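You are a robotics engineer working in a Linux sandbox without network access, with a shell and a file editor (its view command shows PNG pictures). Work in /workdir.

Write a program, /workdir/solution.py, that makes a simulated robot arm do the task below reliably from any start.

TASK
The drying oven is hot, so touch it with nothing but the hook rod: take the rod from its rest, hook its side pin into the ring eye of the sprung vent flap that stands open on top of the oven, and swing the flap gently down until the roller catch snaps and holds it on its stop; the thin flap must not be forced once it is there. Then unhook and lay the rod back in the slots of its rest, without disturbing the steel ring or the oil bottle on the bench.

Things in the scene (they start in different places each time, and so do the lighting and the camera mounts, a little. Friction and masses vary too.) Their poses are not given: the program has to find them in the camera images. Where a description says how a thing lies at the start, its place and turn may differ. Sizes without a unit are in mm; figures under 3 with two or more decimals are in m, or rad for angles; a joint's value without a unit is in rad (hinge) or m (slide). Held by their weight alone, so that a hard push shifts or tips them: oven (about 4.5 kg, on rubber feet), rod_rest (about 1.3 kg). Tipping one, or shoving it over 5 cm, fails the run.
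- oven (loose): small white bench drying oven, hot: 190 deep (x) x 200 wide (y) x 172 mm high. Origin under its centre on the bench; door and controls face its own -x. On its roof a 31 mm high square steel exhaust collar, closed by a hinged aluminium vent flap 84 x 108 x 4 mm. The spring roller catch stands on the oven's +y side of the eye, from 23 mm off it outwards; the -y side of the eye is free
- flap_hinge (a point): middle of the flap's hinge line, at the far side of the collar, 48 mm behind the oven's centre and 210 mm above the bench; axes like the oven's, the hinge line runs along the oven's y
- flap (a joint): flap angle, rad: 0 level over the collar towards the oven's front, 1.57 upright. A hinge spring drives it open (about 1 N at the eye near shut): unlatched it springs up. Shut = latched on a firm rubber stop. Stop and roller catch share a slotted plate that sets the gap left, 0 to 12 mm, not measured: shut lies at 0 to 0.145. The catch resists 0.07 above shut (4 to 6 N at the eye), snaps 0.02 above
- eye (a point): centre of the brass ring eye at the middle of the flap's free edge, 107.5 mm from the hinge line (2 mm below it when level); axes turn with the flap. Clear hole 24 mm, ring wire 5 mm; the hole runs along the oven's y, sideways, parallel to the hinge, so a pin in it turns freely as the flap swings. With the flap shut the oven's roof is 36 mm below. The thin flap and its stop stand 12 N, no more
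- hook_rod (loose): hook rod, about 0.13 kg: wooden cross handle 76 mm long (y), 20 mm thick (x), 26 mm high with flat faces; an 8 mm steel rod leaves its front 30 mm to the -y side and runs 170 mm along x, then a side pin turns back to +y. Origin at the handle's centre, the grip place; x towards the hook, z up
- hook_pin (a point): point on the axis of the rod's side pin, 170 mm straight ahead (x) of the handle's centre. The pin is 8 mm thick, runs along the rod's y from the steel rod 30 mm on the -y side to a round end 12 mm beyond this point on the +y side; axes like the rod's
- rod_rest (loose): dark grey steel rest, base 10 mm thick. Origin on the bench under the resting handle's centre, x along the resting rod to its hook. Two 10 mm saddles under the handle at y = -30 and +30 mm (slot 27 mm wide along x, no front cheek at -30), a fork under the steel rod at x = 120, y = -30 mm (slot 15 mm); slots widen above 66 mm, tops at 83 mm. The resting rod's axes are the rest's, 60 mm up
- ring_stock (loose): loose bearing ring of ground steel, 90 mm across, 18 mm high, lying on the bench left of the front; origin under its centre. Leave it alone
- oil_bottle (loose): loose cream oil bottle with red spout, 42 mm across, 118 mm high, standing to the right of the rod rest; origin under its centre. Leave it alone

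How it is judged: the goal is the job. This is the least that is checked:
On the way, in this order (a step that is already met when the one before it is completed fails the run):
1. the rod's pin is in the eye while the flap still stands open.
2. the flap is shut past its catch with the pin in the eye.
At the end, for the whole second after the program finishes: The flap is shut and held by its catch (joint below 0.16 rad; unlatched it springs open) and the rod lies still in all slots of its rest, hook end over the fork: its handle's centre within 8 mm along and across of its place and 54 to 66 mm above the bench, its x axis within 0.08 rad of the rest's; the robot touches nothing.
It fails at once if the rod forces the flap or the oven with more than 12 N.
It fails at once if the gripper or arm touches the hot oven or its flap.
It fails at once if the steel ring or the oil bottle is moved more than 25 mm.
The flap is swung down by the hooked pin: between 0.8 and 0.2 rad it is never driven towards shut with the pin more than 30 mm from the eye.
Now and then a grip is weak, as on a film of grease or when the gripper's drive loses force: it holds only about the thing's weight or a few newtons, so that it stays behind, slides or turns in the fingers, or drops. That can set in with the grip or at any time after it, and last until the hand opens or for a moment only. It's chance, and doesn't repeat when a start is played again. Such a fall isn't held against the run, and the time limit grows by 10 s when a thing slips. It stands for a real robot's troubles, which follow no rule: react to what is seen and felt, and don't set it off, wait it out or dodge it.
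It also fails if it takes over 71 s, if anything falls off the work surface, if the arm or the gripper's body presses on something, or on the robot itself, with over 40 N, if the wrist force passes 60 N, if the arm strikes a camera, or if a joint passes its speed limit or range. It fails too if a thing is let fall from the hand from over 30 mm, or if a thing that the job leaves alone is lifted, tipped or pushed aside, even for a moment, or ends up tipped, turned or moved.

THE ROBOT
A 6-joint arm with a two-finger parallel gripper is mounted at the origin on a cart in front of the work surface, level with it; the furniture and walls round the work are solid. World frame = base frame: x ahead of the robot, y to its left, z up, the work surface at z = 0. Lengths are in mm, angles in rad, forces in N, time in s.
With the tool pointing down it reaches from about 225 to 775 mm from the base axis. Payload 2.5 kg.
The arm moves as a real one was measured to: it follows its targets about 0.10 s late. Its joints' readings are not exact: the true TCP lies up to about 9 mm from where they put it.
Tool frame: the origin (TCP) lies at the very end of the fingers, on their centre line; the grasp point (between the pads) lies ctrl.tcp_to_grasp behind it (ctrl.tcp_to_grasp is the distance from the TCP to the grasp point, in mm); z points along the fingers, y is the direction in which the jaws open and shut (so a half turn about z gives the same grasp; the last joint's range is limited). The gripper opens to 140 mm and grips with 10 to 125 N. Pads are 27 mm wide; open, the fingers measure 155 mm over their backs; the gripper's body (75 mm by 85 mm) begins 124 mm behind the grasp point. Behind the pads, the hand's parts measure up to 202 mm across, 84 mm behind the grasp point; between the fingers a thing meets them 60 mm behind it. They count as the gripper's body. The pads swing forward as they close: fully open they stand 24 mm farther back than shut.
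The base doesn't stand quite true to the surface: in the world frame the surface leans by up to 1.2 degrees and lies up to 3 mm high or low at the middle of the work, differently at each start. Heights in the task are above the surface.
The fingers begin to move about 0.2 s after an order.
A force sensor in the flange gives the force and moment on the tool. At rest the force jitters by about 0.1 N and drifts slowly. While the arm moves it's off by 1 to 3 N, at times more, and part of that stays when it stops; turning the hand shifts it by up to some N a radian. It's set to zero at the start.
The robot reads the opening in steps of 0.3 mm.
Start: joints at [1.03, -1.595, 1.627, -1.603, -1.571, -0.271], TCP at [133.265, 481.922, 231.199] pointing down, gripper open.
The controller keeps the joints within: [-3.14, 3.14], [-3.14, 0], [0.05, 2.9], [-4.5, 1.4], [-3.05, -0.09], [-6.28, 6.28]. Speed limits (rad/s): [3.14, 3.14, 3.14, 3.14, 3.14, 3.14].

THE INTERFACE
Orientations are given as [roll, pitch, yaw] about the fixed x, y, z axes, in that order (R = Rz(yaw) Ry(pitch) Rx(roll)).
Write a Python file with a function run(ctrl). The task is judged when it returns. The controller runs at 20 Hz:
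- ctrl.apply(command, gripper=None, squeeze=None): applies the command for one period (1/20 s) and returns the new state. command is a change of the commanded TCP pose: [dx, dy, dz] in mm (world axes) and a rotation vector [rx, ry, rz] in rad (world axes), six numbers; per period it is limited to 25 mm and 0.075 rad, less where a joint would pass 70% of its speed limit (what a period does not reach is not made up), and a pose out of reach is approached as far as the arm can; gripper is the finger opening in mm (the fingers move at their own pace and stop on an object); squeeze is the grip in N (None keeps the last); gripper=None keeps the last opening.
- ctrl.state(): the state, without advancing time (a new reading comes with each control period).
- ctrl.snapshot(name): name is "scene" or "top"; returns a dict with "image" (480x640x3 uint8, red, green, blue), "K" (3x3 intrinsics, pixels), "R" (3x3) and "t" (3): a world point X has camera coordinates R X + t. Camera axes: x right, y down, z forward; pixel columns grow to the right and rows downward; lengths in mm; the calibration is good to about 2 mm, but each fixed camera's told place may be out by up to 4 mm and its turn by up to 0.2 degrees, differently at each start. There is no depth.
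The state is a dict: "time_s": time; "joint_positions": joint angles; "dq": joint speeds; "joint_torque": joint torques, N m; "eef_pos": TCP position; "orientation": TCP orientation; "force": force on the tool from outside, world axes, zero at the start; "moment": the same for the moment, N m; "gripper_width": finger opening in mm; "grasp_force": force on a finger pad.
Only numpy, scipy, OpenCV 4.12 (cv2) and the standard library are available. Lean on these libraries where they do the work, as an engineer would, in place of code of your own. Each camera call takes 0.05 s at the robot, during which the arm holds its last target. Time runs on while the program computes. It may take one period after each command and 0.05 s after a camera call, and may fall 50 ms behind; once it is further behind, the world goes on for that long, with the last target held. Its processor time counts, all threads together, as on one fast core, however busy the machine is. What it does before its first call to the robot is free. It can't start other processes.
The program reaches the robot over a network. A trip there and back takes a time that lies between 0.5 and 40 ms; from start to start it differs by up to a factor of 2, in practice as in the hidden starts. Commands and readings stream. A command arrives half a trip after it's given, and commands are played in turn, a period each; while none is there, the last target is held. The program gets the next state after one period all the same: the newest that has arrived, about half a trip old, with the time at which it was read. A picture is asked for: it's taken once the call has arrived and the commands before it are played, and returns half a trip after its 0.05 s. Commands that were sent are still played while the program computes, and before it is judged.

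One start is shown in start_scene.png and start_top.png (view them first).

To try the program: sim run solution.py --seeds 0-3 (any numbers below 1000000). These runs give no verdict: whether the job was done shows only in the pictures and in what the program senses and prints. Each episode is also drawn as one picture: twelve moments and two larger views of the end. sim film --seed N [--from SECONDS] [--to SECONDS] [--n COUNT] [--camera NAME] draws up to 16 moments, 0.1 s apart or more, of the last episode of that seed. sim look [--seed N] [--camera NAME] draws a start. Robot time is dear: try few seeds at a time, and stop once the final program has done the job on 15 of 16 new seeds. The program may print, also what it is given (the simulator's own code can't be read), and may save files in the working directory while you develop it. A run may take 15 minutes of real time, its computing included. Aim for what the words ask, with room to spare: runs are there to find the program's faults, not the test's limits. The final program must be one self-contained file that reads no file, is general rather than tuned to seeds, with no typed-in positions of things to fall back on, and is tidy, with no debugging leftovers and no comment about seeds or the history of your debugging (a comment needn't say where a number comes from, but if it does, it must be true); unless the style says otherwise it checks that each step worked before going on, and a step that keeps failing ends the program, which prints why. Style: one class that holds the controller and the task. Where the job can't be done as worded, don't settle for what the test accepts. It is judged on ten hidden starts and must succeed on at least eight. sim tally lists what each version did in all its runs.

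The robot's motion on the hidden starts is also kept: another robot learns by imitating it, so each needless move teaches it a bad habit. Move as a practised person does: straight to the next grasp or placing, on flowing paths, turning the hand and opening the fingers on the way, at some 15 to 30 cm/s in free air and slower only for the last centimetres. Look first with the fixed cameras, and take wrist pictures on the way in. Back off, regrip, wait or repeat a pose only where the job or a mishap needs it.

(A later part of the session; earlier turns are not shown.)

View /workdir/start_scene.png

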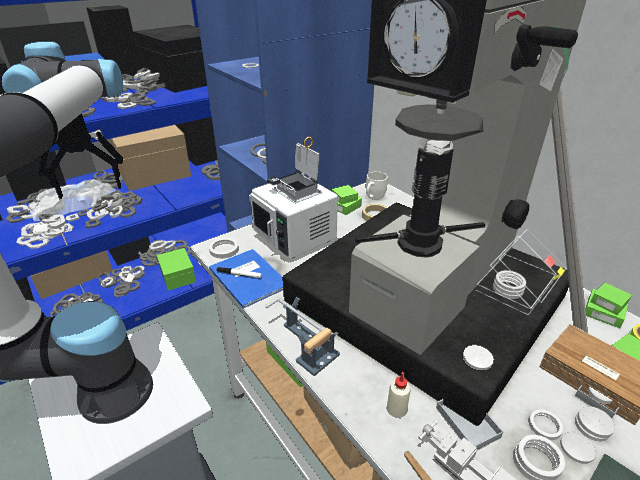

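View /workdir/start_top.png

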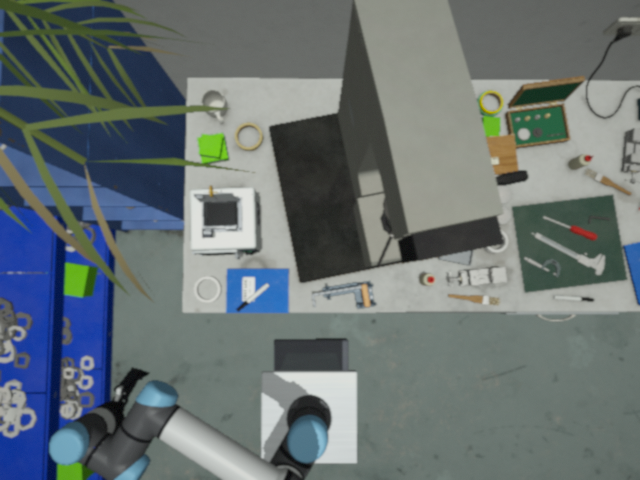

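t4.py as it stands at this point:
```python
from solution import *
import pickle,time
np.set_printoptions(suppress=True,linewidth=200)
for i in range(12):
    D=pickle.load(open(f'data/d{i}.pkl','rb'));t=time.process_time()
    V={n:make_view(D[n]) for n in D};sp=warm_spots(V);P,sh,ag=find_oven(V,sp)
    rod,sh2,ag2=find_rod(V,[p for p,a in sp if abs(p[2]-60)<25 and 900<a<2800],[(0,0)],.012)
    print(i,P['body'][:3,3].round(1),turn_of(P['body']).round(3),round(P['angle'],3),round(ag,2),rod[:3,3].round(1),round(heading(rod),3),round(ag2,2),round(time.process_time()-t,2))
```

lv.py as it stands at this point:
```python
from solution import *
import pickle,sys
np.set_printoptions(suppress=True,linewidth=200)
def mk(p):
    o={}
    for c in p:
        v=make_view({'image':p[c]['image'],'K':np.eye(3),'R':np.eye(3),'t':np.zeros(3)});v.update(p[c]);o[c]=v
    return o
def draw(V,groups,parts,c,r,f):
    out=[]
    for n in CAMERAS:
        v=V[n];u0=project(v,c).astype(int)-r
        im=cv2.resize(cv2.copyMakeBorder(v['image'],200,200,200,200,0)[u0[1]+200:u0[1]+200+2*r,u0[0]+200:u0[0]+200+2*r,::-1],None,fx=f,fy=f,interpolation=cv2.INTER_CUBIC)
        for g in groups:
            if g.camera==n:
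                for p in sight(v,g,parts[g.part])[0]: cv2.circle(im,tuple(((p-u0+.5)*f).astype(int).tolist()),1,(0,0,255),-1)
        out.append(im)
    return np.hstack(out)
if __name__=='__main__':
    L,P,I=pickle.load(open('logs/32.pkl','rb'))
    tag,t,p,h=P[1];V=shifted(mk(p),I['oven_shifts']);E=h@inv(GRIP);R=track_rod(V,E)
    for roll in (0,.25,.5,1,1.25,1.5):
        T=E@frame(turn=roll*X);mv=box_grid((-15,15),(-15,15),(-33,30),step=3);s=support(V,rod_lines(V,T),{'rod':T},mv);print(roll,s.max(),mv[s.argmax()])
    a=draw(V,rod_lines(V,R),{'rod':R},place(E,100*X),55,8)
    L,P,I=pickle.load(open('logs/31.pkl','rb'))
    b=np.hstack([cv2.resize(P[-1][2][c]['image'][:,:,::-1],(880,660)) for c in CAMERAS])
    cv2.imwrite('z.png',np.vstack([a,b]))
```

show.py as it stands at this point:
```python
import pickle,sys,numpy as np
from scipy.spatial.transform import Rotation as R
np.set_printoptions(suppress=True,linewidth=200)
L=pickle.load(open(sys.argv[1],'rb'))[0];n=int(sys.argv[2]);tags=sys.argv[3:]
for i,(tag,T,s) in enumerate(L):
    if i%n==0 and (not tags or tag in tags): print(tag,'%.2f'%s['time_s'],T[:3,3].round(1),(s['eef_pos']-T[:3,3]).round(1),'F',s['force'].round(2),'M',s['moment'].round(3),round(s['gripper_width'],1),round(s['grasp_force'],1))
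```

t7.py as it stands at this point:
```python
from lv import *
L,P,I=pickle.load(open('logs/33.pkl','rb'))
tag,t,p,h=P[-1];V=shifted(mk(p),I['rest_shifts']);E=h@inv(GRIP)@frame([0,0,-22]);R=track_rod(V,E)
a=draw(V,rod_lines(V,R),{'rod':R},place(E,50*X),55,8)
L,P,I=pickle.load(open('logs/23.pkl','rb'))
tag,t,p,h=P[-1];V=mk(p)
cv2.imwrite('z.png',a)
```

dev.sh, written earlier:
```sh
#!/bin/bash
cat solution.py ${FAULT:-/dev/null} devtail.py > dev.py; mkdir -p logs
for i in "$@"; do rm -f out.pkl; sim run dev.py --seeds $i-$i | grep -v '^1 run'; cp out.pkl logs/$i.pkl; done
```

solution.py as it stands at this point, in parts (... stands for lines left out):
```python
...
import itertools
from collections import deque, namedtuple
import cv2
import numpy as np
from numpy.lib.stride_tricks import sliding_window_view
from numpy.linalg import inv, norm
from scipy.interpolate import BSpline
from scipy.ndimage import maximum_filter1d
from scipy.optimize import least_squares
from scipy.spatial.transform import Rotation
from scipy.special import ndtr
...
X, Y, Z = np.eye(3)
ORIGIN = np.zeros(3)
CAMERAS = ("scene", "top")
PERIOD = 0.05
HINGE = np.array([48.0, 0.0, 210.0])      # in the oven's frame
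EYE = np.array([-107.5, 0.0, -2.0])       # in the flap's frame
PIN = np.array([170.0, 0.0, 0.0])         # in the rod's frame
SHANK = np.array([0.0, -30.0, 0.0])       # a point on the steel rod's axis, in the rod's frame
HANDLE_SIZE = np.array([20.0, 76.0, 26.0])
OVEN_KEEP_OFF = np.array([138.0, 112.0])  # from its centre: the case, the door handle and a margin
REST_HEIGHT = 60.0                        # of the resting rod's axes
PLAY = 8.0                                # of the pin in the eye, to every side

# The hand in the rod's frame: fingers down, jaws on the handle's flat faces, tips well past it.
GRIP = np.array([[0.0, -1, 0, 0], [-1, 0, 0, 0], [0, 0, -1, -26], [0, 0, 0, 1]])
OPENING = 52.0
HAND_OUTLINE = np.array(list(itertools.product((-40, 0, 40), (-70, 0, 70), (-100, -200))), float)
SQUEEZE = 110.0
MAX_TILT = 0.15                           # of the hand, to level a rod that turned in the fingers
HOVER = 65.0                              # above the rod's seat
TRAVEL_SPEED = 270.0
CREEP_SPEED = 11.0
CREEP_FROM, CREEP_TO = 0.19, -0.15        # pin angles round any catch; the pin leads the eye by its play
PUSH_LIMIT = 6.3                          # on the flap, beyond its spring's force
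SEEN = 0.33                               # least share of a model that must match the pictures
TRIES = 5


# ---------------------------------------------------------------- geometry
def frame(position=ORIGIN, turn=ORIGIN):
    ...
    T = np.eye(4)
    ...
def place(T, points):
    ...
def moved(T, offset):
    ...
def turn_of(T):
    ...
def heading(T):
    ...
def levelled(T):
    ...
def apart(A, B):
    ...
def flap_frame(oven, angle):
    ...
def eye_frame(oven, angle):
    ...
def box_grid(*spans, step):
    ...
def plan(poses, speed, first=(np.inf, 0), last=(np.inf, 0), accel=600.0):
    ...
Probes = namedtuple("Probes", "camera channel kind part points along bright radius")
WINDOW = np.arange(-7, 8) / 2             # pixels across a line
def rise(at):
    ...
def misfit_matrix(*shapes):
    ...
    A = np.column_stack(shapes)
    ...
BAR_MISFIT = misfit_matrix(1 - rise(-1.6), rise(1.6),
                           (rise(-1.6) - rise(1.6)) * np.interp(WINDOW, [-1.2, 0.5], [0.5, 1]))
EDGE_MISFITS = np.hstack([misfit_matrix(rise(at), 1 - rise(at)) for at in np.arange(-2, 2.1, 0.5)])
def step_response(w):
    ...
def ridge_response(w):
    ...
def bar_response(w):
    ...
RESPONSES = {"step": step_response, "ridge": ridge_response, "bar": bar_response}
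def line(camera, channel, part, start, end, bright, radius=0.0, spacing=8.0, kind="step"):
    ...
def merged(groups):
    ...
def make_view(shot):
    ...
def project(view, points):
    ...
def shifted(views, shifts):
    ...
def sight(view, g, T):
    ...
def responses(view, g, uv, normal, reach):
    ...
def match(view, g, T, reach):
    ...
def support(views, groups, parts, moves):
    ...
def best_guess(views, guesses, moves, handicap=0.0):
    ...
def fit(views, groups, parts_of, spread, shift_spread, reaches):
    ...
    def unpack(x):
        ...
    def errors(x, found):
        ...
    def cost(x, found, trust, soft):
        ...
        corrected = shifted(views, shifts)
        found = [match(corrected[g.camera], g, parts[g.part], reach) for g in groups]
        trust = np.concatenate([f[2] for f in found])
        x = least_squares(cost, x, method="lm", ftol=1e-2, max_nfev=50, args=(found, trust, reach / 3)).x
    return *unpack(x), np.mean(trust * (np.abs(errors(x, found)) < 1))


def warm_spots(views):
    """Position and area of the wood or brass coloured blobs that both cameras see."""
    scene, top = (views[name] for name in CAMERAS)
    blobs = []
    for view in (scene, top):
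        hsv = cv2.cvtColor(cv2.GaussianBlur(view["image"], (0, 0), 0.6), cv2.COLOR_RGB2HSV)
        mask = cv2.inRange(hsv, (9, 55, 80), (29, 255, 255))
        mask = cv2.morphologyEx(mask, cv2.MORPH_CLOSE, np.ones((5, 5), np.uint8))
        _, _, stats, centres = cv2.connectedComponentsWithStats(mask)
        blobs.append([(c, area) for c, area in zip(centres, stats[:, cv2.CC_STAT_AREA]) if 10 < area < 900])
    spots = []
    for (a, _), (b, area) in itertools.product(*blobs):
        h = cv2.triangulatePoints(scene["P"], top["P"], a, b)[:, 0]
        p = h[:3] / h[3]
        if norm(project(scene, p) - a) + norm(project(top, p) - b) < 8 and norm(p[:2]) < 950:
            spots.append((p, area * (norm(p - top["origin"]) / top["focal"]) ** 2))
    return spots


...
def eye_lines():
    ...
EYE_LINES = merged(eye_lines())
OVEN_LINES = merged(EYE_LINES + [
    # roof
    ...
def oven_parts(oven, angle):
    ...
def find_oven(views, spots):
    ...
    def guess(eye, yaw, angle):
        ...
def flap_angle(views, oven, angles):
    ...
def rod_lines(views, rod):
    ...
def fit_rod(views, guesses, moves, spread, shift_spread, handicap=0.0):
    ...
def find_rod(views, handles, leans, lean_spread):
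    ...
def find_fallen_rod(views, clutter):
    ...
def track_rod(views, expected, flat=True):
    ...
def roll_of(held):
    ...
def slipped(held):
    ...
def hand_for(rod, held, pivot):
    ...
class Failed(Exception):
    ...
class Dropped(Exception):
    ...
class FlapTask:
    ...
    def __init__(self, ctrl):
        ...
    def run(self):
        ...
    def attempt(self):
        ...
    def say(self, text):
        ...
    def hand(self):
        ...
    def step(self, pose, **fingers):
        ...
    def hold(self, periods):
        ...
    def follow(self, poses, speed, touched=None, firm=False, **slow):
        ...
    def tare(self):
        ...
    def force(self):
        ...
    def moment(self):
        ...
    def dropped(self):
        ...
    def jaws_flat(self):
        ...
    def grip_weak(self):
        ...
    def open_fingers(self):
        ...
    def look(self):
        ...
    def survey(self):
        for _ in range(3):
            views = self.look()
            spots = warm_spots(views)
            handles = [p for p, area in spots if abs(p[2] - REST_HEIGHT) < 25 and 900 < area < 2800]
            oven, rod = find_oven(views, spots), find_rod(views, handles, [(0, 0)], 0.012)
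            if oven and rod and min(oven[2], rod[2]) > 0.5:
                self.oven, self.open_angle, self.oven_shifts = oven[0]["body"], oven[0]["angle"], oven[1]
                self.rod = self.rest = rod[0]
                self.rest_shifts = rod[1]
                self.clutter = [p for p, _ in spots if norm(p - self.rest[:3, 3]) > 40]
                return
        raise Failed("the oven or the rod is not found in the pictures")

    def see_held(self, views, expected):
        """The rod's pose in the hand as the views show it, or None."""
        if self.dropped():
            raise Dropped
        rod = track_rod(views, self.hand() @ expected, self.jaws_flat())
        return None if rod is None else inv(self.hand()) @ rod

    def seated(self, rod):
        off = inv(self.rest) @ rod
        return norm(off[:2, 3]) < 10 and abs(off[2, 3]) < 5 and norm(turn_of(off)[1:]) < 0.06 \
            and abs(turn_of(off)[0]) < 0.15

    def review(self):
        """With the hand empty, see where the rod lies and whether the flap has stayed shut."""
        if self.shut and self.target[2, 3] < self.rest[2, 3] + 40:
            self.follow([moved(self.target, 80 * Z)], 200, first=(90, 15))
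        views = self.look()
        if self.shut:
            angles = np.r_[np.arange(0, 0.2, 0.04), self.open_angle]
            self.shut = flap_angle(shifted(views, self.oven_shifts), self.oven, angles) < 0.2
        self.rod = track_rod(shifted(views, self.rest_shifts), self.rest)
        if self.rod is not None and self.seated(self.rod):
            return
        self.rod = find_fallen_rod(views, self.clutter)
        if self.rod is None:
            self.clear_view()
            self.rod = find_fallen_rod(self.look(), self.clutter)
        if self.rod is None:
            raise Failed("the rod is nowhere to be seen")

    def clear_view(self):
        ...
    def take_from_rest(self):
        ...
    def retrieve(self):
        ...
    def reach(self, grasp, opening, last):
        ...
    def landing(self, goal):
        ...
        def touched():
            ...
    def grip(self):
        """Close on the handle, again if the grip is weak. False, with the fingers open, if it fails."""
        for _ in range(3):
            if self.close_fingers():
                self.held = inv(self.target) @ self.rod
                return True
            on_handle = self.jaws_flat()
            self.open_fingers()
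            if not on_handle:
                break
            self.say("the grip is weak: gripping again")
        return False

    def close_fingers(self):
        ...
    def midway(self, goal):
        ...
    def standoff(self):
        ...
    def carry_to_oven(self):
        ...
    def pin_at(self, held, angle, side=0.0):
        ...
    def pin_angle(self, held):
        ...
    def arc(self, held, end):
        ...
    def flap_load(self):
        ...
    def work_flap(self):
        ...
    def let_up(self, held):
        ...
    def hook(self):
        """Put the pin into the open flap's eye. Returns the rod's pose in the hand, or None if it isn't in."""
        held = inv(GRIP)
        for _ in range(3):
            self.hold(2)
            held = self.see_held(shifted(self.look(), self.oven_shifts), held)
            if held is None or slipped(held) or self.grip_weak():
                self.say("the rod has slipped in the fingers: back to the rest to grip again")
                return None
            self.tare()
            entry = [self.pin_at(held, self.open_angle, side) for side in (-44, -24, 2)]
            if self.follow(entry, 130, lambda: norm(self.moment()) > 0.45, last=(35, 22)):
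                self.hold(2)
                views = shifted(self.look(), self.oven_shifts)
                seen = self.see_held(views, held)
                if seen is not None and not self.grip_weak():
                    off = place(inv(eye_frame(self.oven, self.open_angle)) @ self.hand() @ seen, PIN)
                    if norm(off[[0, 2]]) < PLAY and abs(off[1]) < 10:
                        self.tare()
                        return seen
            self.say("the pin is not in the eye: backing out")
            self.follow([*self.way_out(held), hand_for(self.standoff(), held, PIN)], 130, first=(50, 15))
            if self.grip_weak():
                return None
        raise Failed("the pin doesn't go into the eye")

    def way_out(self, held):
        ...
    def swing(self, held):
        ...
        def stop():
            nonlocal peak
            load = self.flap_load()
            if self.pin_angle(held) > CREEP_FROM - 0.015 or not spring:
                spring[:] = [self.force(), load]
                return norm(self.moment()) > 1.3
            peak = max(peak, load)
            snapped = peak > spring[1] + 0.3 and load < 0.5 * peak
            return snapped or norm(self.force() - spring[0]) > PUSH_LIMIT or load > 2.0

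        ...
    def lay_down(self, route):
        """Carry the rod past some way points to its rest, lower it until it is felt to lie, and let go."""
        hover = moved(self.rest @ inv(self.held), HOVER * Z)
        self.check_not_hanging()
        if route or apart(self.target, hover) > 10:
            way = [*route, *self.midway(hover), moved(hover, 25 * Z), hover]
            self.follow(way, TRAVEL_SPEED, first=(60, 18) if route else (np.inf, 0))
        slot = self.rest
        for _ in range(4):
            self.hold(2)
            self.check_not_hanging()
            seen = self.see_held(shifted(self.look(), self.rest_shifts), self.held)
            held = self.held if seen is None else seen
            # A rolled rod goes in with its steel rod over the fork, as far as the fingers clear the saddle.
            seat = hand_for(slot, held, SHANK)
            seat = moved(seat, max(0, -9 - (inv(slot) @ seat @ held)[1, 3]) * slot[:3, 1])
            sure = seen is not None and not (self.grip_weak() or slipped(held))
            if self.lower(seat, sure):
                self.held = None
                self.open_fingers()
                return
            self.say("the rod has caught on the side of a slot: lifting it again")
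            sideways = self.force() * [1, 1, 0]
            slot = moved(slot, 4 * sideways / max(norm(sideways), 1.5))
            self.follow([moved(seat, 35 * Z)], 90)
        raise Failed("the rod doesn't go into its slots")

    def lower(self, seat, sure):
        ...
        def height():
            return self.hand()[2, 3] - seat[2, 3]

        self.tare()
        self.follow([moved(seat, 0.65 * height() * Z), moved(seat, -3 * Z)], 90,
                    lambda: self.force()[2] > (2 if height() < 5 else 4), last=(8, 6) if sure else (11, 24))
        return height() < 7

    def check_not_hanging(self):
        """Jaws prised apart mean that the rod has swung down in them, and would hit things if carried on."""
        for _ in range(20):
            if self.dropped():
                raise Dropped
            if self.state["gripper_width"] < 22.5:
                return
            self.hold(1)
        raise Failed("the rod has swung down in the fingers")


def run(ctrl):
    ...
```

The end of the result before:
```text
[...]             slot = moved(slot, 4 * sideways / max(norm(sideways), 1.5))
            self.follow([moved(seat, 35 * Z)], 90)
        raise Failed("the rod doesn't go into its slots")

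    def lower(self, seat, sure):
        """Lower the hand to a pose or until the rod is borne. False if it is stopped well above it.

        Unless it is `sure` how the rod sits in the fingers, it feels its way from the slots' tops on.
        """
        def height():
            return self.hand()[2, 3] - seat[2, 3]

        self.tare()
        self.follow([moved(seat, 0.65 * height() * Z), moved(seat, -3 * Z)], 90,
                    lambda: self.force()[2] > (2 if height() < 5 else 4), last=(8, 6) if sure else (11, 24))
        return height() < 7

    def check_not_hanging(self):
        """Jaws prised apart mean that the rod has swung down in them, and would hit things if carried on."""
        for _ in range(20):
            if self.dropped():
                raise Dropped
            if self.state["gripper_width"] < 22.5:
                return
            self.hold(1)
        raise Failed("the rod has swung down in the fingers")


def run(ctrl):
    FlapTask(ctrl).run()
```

```bash
cd /workdir; python3 - <<'E'
s=open('solution.py').read()
def rep(a,b):
    global s
    assert s.count(a)==1,a
    s=s.replace(a,b)
def block(a,b,new):
    global s
    i=s.index(a);j=s.index(b,i);s=s[:i]+new+s[j:]
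rep('def warm_spots(views):','def warm_spots(views, saturation=55):')
rep('(9, 55, 80), (29, 255, 255)','(8, saturation, 80), (32, 255, 255)')
rep('''        for _ in range(3):
            views = self.look()
            spots = warm_spots(views)
''','''        """Find the oven and the resting rod, trying other colour limits if the light calls for it."""
        for saturation in (55, 42, 70):
            views = self.look()
            spots = warm_spots(views, saturation)
''')
block('    def seated(','    def review(','''    def seated(self, rod):
        off = inv(self.rest) @ rod
        return bool(np.all(np.abs(np.r_[off[:3, 3], turn_of(off)]) < [8, 8, 5, 0.15, 0.06, 0.06]))

''')
rep('lambda: norm(self.moment()) > 0.45, last=(35, 22))','lambda: norm(self.moment()) > 0.45, firm=True, last=(35, 22))')
block('            if self.lower(seat, sure):','    def check_not_hanging(','''            felt = self.lower(seat, sure)
            if self.target[2, 3] < seat[2, 3] + 7:
                self.held = None
                self.open_fingers()
                return
            if felt[2] > 4:
                self.say("the rod has caught on the side of a slot: lifting it again")
                slot = moved(slot, 4 * felt * [1, 1, 0] / max(norm(felt[:2]), 1.5))
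                self.follow([moved(seat, 35 * Z)], 90)
        raise Failed("the rod doesn't go into its slots")

    def lower(self, seat, sure):
        """Lower the hand to a pose, until the rod is borne or starts to slip. Returns the force felt last.

        Unless it is `sure` how the rod sits in the fingers, it feels its way from the slots' tops on.
        """
        felt = ORIGIN

        def height():
            return self.hand()[2, 3] - seat[2, 3]

        def stop():
            nonlocal felt
            felt = self.force()
            return felt[2] > (2 if height() < 5 else 4) or (sure and height() > 5 and self.grip_weak())

        self.tare()
        self.follow([moved(seat, 0.65 * height() * Z), moved(seat, -3 * Z)], 90, stop,
                    last=(8, 6) if sure else (11, 24))
        return felt

''')
rep('''HAND_OUTLINE = np.array(''','''# Points round the half-open hand's widest parts, in its own frame.
HAND_OUTLINE = np.array(''')
rep('''        return norm(self.moment()) > 1.3''','''        return norm(self.moment()) > 1.3''')
rep('''            if self.pin_angle(held) > CREEP_FROM - 0.015 or not spring:
''','''            if self.pin_angle(held) > CREEP_FROM - 0.015 or not spring:       # only the spring resists so far
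''')
rep('CREEP_FROM, CREEP_TO = 0.19,','CREEP_FROM, CREEP_TO = 0.20,')
open('solution.py','w').write(s)
E
awk 'length>120{print FNR}' solution.py; python3 t4.py | awk '{print $1,$(NF-1),$NF}' | xargs
cat > t9.py <<'E'
from lv import *
import glob
for f in sys.argv[1:]:
    L,P,I=pickle.load(open(f'logs/{f}.pkl','rb'));O=I['oven']
    k=max(i for i,l in enumerate(L) if l[0]=='swing');j=k
    while L[j-1][0]=='swing': j-=1
    z=np.mean([np.r_[l[2]['force'],l[2]['moment']] for l in L[j-3:j]],0);W=np.array([np.r_[l[2]['force'],l[2]['moment']] for l in L[j:k+14]])-z
    load=-W[:,3:]@O[:3,1];p=load.argmax();on=p
    sp=np.median(load[28:36])
    while load[on]>sp+.08: on-=1
    print(f,'spring %.2f peak %.2f  |F| %.1f  at stop %.2f  after ease %.2f  creep before catch %.1f s'%(sp,load[p],norm(W[p-2:p+3,:3],axis=1).max(),load[k-j],load[-4],(on-[i for i in range(8,len(W)) if norm(L[j+i][1][:3,3]-L[j+i-1][1][:3,3])<.6][0])*.05))
E
python3 t9.py 1 20 21 22 23 24 25 26 27 32 33 34 35 37 39; ./dev.sh 100 101 102 103 | grep -v 'seat off'
```

```text
0 0.72 0.23 1 0.68 0.42 2 0.79 0.23 3 0.74 0.23 4 0.76 0.33 5 0.78 0.33 6 0.68 0.23 7 0.72 0.23 8 0.7 0.43 9 0.8 0.24 10 0.55 0.24 11 0.77 0.33
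1 spring 0.31 peak 0.88  |F| 4.5  at stop 0.21  after ease -0.01  creep before catch 1.4 s
20 spring 0.27 peak 0.80  |F| 3.9  at stop 0.05  after ease -0.02  creep before catch 2.1 s
21 spring 0.28 peak 0.95  |F| 4.6  at stop 0.17  after ease -0.02  creep before catch 0.6 s
22 spring 0.29 peak 0.87  |F| 4.5  at stop 0.15  after ease -0.02  creep before catch 0.7 s
23 spring 0.31 peak 0.96  |F| 4.8  at stop 0.17  after ease -0.00  creep before catch 1.0 s
24 spring 0.19 peak 0.53  |F| 5.5  at stop 0.05  after ease -0.01  creep before catch 1.2 s
25 spring 0.29 peak 0.88  |F| 4.5  at stop 0.22  after ease -0.01  creep before catch 1.8 s
26 spring 0.28 peak 0.94  |F| 4.9  at stop 0.13  after ease -0.01  creep before catch 1.2 s
27 spring 0.23 peak 0.70  |F| 5.4  at stop 0.06  after ease -0.01  creep before catch 1.0 s
32 spring 0.25 peak 0.75  |F| 4.4  at stop 0.22  after ease 0.00  creep before catch 0.7 s
33 spring 0.27 peak 0.72  |F| 4.7  at stop 0.11  after ease -0.02  creep before catch 1.6 s
34 spring 0.30 peak 0.79  |F| 4.4  at stop 0.12  after ease -0.02  creep before catch 1.0 s
35 spring 0.33 peak 0.85  |F| 4.5  at stop 0.26  after ease 0.04  creep before catch 2.1 s
37 spring 0.30 peak 0.85  |F| 4.8  at stop 0.18  after ease 0.01  creep before catch 1.5 s
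39 spring 0.27 peak 0.82  |F| 5.0  at stop 0.20  after ease -0.02  creep before catch 1.1 s
seed 100: ran (21.77 s, 0.53 s of it while the program computed)
  peaks (forces smoothed over 0.04 s; joint_speed as a share of its limit): {'wrist_N': 7.91, 'joint_speed': 0.48}
  printed:
      8.5 s  held pin [ 0.7 -3.3 -9.7] roll 0.00 ag 0.62
     10.2 s  held pin [ -0.2  -4.4 -10.4] roll -0.00 ag 0.65
     17.6 s  held pin [-0.5  0.3 -1.7] roll 0.02 ag 0.53
     20.4 s  done: the flap is shut and the rod lies in its rest
    []
seed 100 drawn, picture: /workdir/pics/film_45_100.png
seed 101: ran (21.36 s, 0.53 s of it while the program computed)
  peaks (forces smoothed over 0.04 s; joint_speed as a share of its limit): {'wrist_N': 8.24, 'joint_speed': 0.48}
  printed:
      8.9 s  held pin [ -0.    5.1 -10.5] roll 0.04 ag 0.69
     10.7 s  held pin [ -0.7   4.4 -11.1] roll 0.04 ag 0.59
     17.6 s  held pin [ 6.4  2.7 -5.8] roll 0.06 ag 0.65
     20.0 s  done: the flap is shut and the rod lies in its rest
    ['WEAK 5.86 carry_to_oven F59 w18.8', 'ok 6.01 carry_to_oven F110 w17.1']
seed 101 drawn, picture: /workdir/pics/film_46_101.png
seed 102: ran (24.17 s, 0.62 s of it while the program computed)
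  peaks (forces smoothed over 0.04 s; joint_speed as a share of its limit): {'wrist_N': 7.5, 'joint_speed': 0.48}
  printed:
      9.0 s  held pin [ 1.3  8.6 -0.2] roll -0.01 ag 0.69
      9.6 s  the pin is not in the eye: backing out
     10.6 s  held pin [ 1.2  8.3 -3.3] roll 0.02 ag 0.67
     12.4 s  held pin [ 0.4  8.2 -4.2] roll 0.02 ag 0.59
     20.1 s  held pin [ 5.7  1.3 -1.1] roll 0.04 ag 0.53
     22.8 s  done: the flap is shut and the rod lies in its rest
    ['WEAK 9.43 hook F59 w18.8', 'ok 9.58 hook F108 w17.7']
seed 102 drawn, picture: /workdir/pics/film_47_102.png
seed 103: ran (22.67 s, 0.58 s of it while the program computed)
  peaks (forces smoothed over 0.04 s; joint_speed as a share of its limit): {'wrist_N': 9.87, 'joint_speed': 0.48}
  printed:
      8.9 s  held pin [ 0.9 12.3  4.4] roll -0.01 ag 0.67
     10.7 s  held pin [ 0.8 12.2  3.6] roll -0.01 ag 0.68
     18.7 s  held pin [8.  2.3 2.8] roll -0.00 ag 0.48
     21.3 s  done: the flap is shut and the rod lies in its rest
    []
seed 103 drawn, picture: /workdir/pics/film_48_103.png
```

```bash
cd /workdir; sed -i 's/peak > spring\[1\] + 0.3 and/peak > spring[1] + 0.2 and/; s/if oven and rod and min(oven\[2\], rod\[2\]) > 0.5:/if oven and rod and oven[2] > 0.55 and rod[2] > 0.42:/' solution.py; sim run solution.py --seeds 200-207
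```

```text
seed 200: ran (22.56 s, 0.52 s of it while the program computed)
  peaks (forces smoothed over 0.04 s; joint_speed as a share of its limit): {'wrist_N': 7.9, 'joint_speed': 0.49}
  printed:
     21.2 s  done: the flap is shut and the rod lies in its rest
seed 201: ran (22.47 s, 0.53 s of it while the program computed)
  peaks (forces smoothed over 0.04 s; joint_speed as a share of its limit): {'wrist_N': 7.94, 'joint_speed': 0.48}
  printed:
     21.1 s  done: the flap is shut and the rod lies in its rest
seed 202: ran (21.65 s, 0.51 s of it while the program computed)
  peaks (forces smoothed over 0.04 s; joint_speed as a share of its limit): {'wrist_N': 10.85, 'joint_speed': 0.47}
  printed:
     20.3 s  done: the flap is shut and the rod lies in its rest
seed 203: ran (25.47 s, 0.66 s of it while the program computed)
  peaks (forces smoothed over 0.04 s; joint_speed as a share of its limit): {'wrist_N': 48.34, 'joint_speed': 0.49}
  printed:
     19.5 s  the rod has caught on the side of a slot: lifting it again
     20.9 s  the rod has caught on the side of a slot: lifting it again
     22.2 s  the rod has caught on the side of a slot: lifting it again
     23.6 s  the rod has caught on the side of a slot: lifting it again
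     24.2 s  stopping: the rod doesn't go into its slots
seed 204: ran (27.47 s, 0.62 s of it while the program computed)
  peaks (forces smoothed over 0.04 s; joint_speed as a share of its limit): {'wrist_N': 6.32, 'joint_speed': 0.48}
  printed:
      6.0 s  the grip has gone weak: back to the rest to grip again
     26.1 s  done: the flap is shut and the rod lies in its rest
seed 205: ran (23.04 s, 0.61 s of it while the program computed)
  peaks (forces smoothed over 0.04 s; joint_speed as a share of its limit): {'wrist_N': 8.04, 'joint_speed': 0.48}
  printed:
     21.7 s  done: the flap is shut and the rod lies in its rest
seed 206: ran (22.73 s, 0.6 s of it while the program computed)
  peaks (forces smoothed over 0.04 s; joint_speed as a share of its limit): {'wrist_N': 8.6, 'joint_speed': 0.49}
  printed:
     21.4 s  done: the flap is shut and the rod lies in its rest
seed 207: ran (22.14 s, 0.52 s of it while the program computed)
  peaks (forces smoothed over 0.04 s; joint_speed as a share of its limit): {'wrist_N': 9.97, 'joint_speed': 0.48}
  printed:
     20.8 s  done: the flap is shut and the rod lies in its rest
seed 200 drawn, picture: /workdir/pics/film_56_200.png
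seed 201 drawn, picture: /workdir/pics/film_56_201.png
seed 202 drawn, picture: /workdir/pics/film_56_202.png
seed 203 drawn, picture: /workdir/pics/film_56_203.png
seed 204 drawn, picture: /workdir/pics/film_56_204.png
seed 205 drawn, picture: /workdir/pics/film_56_205.png
seed 206 drawn, picture: /workdir/pics/film_56_206.png
seed 207 drawn, picture: /workdir/pics/film_56_207.png
8 run
```

```bash
cd /workdir; ./dev.sh 203; sim film --seed 203 --from 18.4 --to 19.6 --n 4
```

View /workdir/pics/film_56_203.png

```text
seed 203: ran (25.09 s, 0.68 s of it while the program computed)
  peaks (forces smoothed over 0.04 s; joint_speed as a share of its limit): {'wrist_N': 53.1, 'joint_speed': 0.49}
  printed:
      9.3 s  held pin [1.  7.7 1.1] roll -0.05 ag 0.62
     11.1 s  held pin [-0.1  7.1  0.4] roll -0.05 ag 0.53
     18.5 s  held pin [4.7 0.7 4.2] roll -0.07 ag 0.71
     19.5 s  the rod has caught on the side of a slot: lifting it again
     20.3 s  held pin [2.5 2.3 8.7] roll 0.01 ag 0.40
     20.9 s  the rod has caught on the side of a slot: lifting it again
     21.6 s  held pin [2.6 2.3 8.8] roll 0.01 ag 0.42
     22.1 s  the rod has caught on the side of a slot: lifting it again
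     22.6 s  held pin [2.6 3.  9.5] roll 0.00 ag 0.42
     23.2 s  the rod has caught on the side of a slot: lifting it again
     23.8 s  stopping: the rod doesn't go into its slots
    []
seed 203 drawn, picture: /workdir/pics/film_57_203.png
picture: /workdir/pics/part_3_203.png
```

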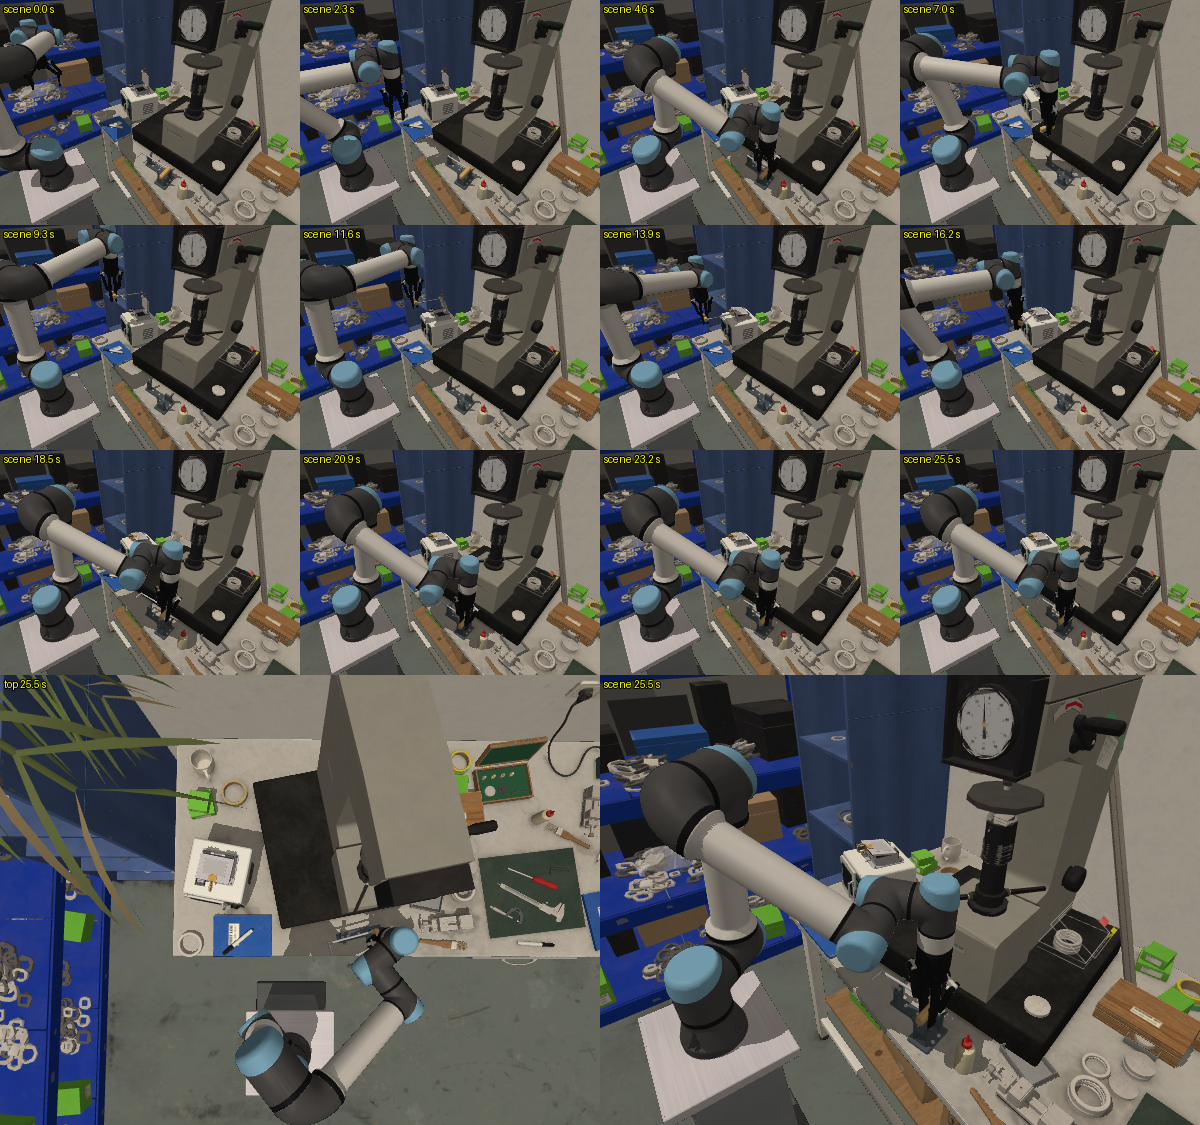

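```bash
cd /workdir; python3 show.py logs/203.pkl 1 close_fingers | tail -9; python3 show.py logs/203.pkl 1 lower lay_down | awk '$2>19 && $2<21'; cat > t7.py <<'E'
from lv import *
L,P,I=pickle.load(open('logs/203.pkl','rb'));r=I['rest'];print(r[:3,3],turn_of(r),Rotation.from_matrix(r[:3,:3]).as_euler('xyz'),I['rest_shifts'])
V=shifted(mk(P[0][2]),I['rest_shifts']);o=[draw(V,rod_lines(V,r),{'rod':r},place(r,70*X),48,7)]
for k in (4,5):
    tag,t,p,h=P[k];V=shifted(mk(p),I['rest_shifts']);E=h@inv(GRIP);R=track_rod(V,E);D=inv(E)@R;print(tag,D[:3,3],turn_of(D))
    o.append(draw(V,rod_lines(V,R),{'rod':R},place(E,70*X),48,7))
cv2.imwrite('z.png',np.vstack(o))
E
python3 t7.py
```

View /workdir/z.png

```text
close_fingers 5.26 [ 419.3 -310.3   30.1] [-0.  0. -0.] F [-0.52  3.39  0.11] M [-0.152 -0.024 -0.001] 34.2 0.0
close_fingers 5.31 [ 419.3 -310.3   30.1] [-0. -0.  0.] F [-0.58  3.5   0.04] M [-0.149 -0.011  0.006] 32.2 0.0
close_fingers 5.36 [ 419.3 -310.3   30.1] [-0. -0. -0.] F [-0.54  3.43  0.  ] M [-0.155 -0.011 -0.01 ] 29.9 0.0
close_fingers 5.41 [ 419.3 -310.3   30.1] [0. 0. 0.] F [-0.43  3.47 -0.22] M [-0.14  -0.013  0.001] 27.9 0.0
close_fingers 5.46 [ 419.3 -310.3   30.1] [ 0. -0.  0.] F [-0.28  3.86 -0.  ] M [-0.15  -0.003  0.003] 25.9 0.0
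close_fingers 5.51 [ 419.3 -310.3   30.1] [ 0.1 -0.2  0.1] F [ 0.47  1.75 -0.58] M [-0.72  -0.242  0.03 ] 24.2 0.9
close_fingers 5.56 [ 419.7 -311.7   30.1] [-0.3  1.1  0.1] F [-0.01  2.91 -0.22] M [-0.536 -0.14   0.008] 22.2 0.8
close_fingers 5.61 [ 419.9 -312.3   30.1] [-0.3  1.1  0.1] F [-1.05  4.93  3.51] M [ 0.147  0.156 -0.013] 20.2 4.9
close_fingers 5.66 [ 419.9 -312.3   30.1] [0.1 0.4 0.4] F [-1.39  5.33  6.3 ] M [ 0.348  0.163 -0.014] 18.2 106.9
lower 19.02 [ 419.8 -314.3   61.4] [-0.   0.3  7.7] F [-0.15  3.68 -1.8 ] M [-0.197 -0.025  0.008] 18.2 107.0
lower 19.07 [ 419.8 -314.4   56.9] [-0.   0.3  7.7] F [-0.18  3.88 -1.2 ] M [-0.2   -0.031 -0.003] 18.2 107.0
lower 19.12 [ 419.8 -314.5   52.4] [-0.1  0.3  7.7] F [-0.67  4.06 -1.56] M [-0.19  -0.046  0.005] 18.2 107.0
lower 19.17 [ 419.8 -314.6   47.9] [-0.   0.2  7.8] F [ 0.02  3.63 -1.46] M [-0.196 -0.033 -0.001] 18.2 107.0
lower 19.22 [ 419.8 -314.7   43.4] [-0.1  0.2  7.7] F [-0.45  4.04 -1.35] M [-0.199 -0.031  0.006] 18.2 107.0
lower 19.27 [ 419.8 -314.7   38.9] [-0.1  0.2  7.7] F [-0.84  4.03 -1.16] M [-0.203 -0.036  0.   ] 18.2 107.0
lower 19.32 [ 419.8 -314.8   34.5] [-0.   0.1  7.6] F [-0.09  3.87 -1.44] M [-0.197 -0.024 -0.007] 18.2 107.0
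lower 19.37 [ 419.8 -314.8   30.7] [-0.1  0.1  7. ] F [-0.31  3.85 -1.4 ] M [-0.205 -0.026 -0.005] 18.2 107.0
lower 19.42 [ 419.8 -314.8   28. ] [-0.1  0.1  5.6] F [-0.6   3.39 -1.58] M [-0.204 -0.037  0.005] 18.2 107.0
lower 19.47 [ 419.8 -314.8   26.5] [-0.1  0.2  3.8] F [-8.68 13.98 48.69] M [2.734 2.433 0.044] 18.2 114.9
lower 19.52 [ 419.6 -314.6   30.3] [ 0.9 -1.1 -0.2] F [-6.72 12.37 43.51] M [2.603 2.086 0.031] 18.2 113.0
lay_down 19.57 [ 419.6 -314.7   31.6] [ 0.9 -0.9 -1. ] F [1.02 2.23 4.2 ] M [-0.61  -0.263  0.005] 18.2 108.1
lay_down 19.62 [ 419.7 -314.7   33.8] [ 0.2 -0.2 -2.8] F [-0.3   3.83 -2.1 ] M [-0.157  0.003  0.008] 18.2 107.3
lay_down 19.67 [ 419.7 -314.7   37.3] [-0.1  0.1 -4.9] F [-0.66  3.52 -2.4 ] M [-0.195 -0.028  0.006] 18.2 107.3
lay_down 19.72 [ 419.7 -314.7   41.6] [-0.2  0.2 -6.6] F [-0.42  3.41 -2.38] M [-0.209 -0.026  0.002] 18.2 107.2
lay_down 19.77 [ 419.7 -314.7   46.1] [-0.2  0.2 -7.5] F [-0.45  3.98 -1.96] M [-0.213 -0.025 -0.005] 18.2 107.2
lay_down 19.82 [ 419.7 -314.8   50.4] [-0.2  0.2 -7.7] F [-0.74  3.67 -2.08] M [-0.217 -0.042  0.008] 18.2 107.2
lay_down 19.87 [ 419.7 -314.8   54.1] [-0.1  0.1 -7.1] F [-0.45  3.63 -1.78] M [-0.218 -0.027  0.008] 18.2 107.2
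lay_down 19.92 [ 419.7 -314.8   56.6] [-0.1  0.  -5.6] F [-0.51  3.65 -1.81] M [-0.199 -0.042  0.002] 18.2 107.2
lay_down 19.97 [ 419.8 -314.8   57.9] [ 0.  -0.  -3.6] F [-0.61  3.48 -0.83] M [-0.197 -0.039 -0.001] 18.2 107.2
lay_down 20.02 [ 419.8 -314.8   58.2] [ 0.1 -0.1 -1.8] F [-0.94  3.46 -1.27] M [-0.207 -0.048  0.001] 18.2 107.2
lay_down 20.07 [ 419.8 -314.8   58.2] [ 0.1 -0.  -0.7] F [-0.61  3.4  -1.08] M [-0.204 -0.041 -0.001] 18.2 107.2
lay_down 20.12 [ 419.8 -314.8   58.2] [-0.  -0.  -0.3] F [-0.72  3.54 -1.66] M [-0.193 -0.035  0.003] 18.2 107.2
lay_down 20.17 [ 419.8 -314.8   58.2] [-0.   0.  -0.1] F [-0.51  3.37 -1.53] M [-0.194 -0.034  0.009] 18.2 107.2
lower 20.39 [ 419.5 -314.4   57.1] [ 0.1 -0.3  1. ] F [-0.44  3.65 -1.2 ] M [-0.226 -0.04  -0.003] 18.2 107.2
lower 20.44 [ 419.2 -313.7   55. ] [ 0.4 -0.9  2.6] F [-0.46  3.35 -1.31] M [-0.246 -0.059  0.003] 18.2 107.2
lower 20.49 [ 418.8 -312.8   51.6] [ 0.6 -1.3  4.4] F [-0.41  3.09 -0.31] M [-0.236 -0.049  0.004] 18.2 107.2
lower 20.54 [ 418.3 -312.    47.5] [ 0.8 -1.5  6.1] F [-0.84  3.05 -0.52] M [-0.215 -0.038 -0.01 ] 18.2 107.2
lower 20.59 [ 418.  -311.2   43.1] [ 0.7 -1.5  7.1] F [-0.27  3.87 -0.87] M [-0.182 -0.022 -0.008] 18.2 107.2
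lower 20.64 [ 417.7 -310.7   38.6] [ 0.6 -1.1  7.5] F [-0.57  3.71 -0.78] M [-0.161 -0.01  -0.005] 18.2 107.2
lower 20.69 [ 417.5 -310.3   34.2] [ 0.4 -1.   7.6] F [ 0.16  0.53 -0.34] M [-1.124 -0.283  0.089] 18.2 107.3
lower 20.74 [ 417.4 -310.1   30.4] [ 0.4 -0.9  7.2] F [ 0.23  0.97 -0.33] M [-1.013 -0.235  0.081] 18.2 107.3
lower 20.79 [ 417.4 -310.    27.6] [ 0.3 -0.7  6. ] F [ 1.26  0.95 -0.25] M [-1.058 -0.561 -0.02 ] 18.2 107.4
lower 20.84 [ 417.3 -309.9   26.1] [ 0.2 -0.5  4.1] F [-6.32 10.58 47.9 ] M [ 1.227  1.424 -0.007] 18.2 115.7
lower 20.89 [ 417.6 -310.4   30.2] [ 0.7 -0.8 -0.2] F [-8.33 12.98 48.57] M [2.88  2.629 0.056] 18.2 113.4
lay_down 20.94 [ 417.5 -310.4   31.5] [ 0.7 -0.8 -1. ] F [0.31 2.88 4.39] M [-0.435 -0.12  -0.005] 18.2 107.8
lay_down 20.99 [ 417.5 -310.3   33.7] [ 0.1 -0.2 -2.8] F [ 0.89  1.25 -3.3 ] M [-1.073 -0.489  0.017] 18.2 107.1
[ 419.32010916 -310.27280174   56.11201258] [ 0.00070634 -0.00112734  1.83101867] [-0.00040133 -0.00107998  1.83101911] {'scene': array([ 0.40990172, -0.057532  ]), 'top': array([-0.26054379,  0.47771322])}
lay_down [ 4.69653079 -0.7393864   4.9449223 ] [-0.06582726  0.00460875  0.00848999]
lay_down [ 2.42361678 -0.16471962  7.71639688] [ 0.0088975 -0.005763   0.0147409]
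```

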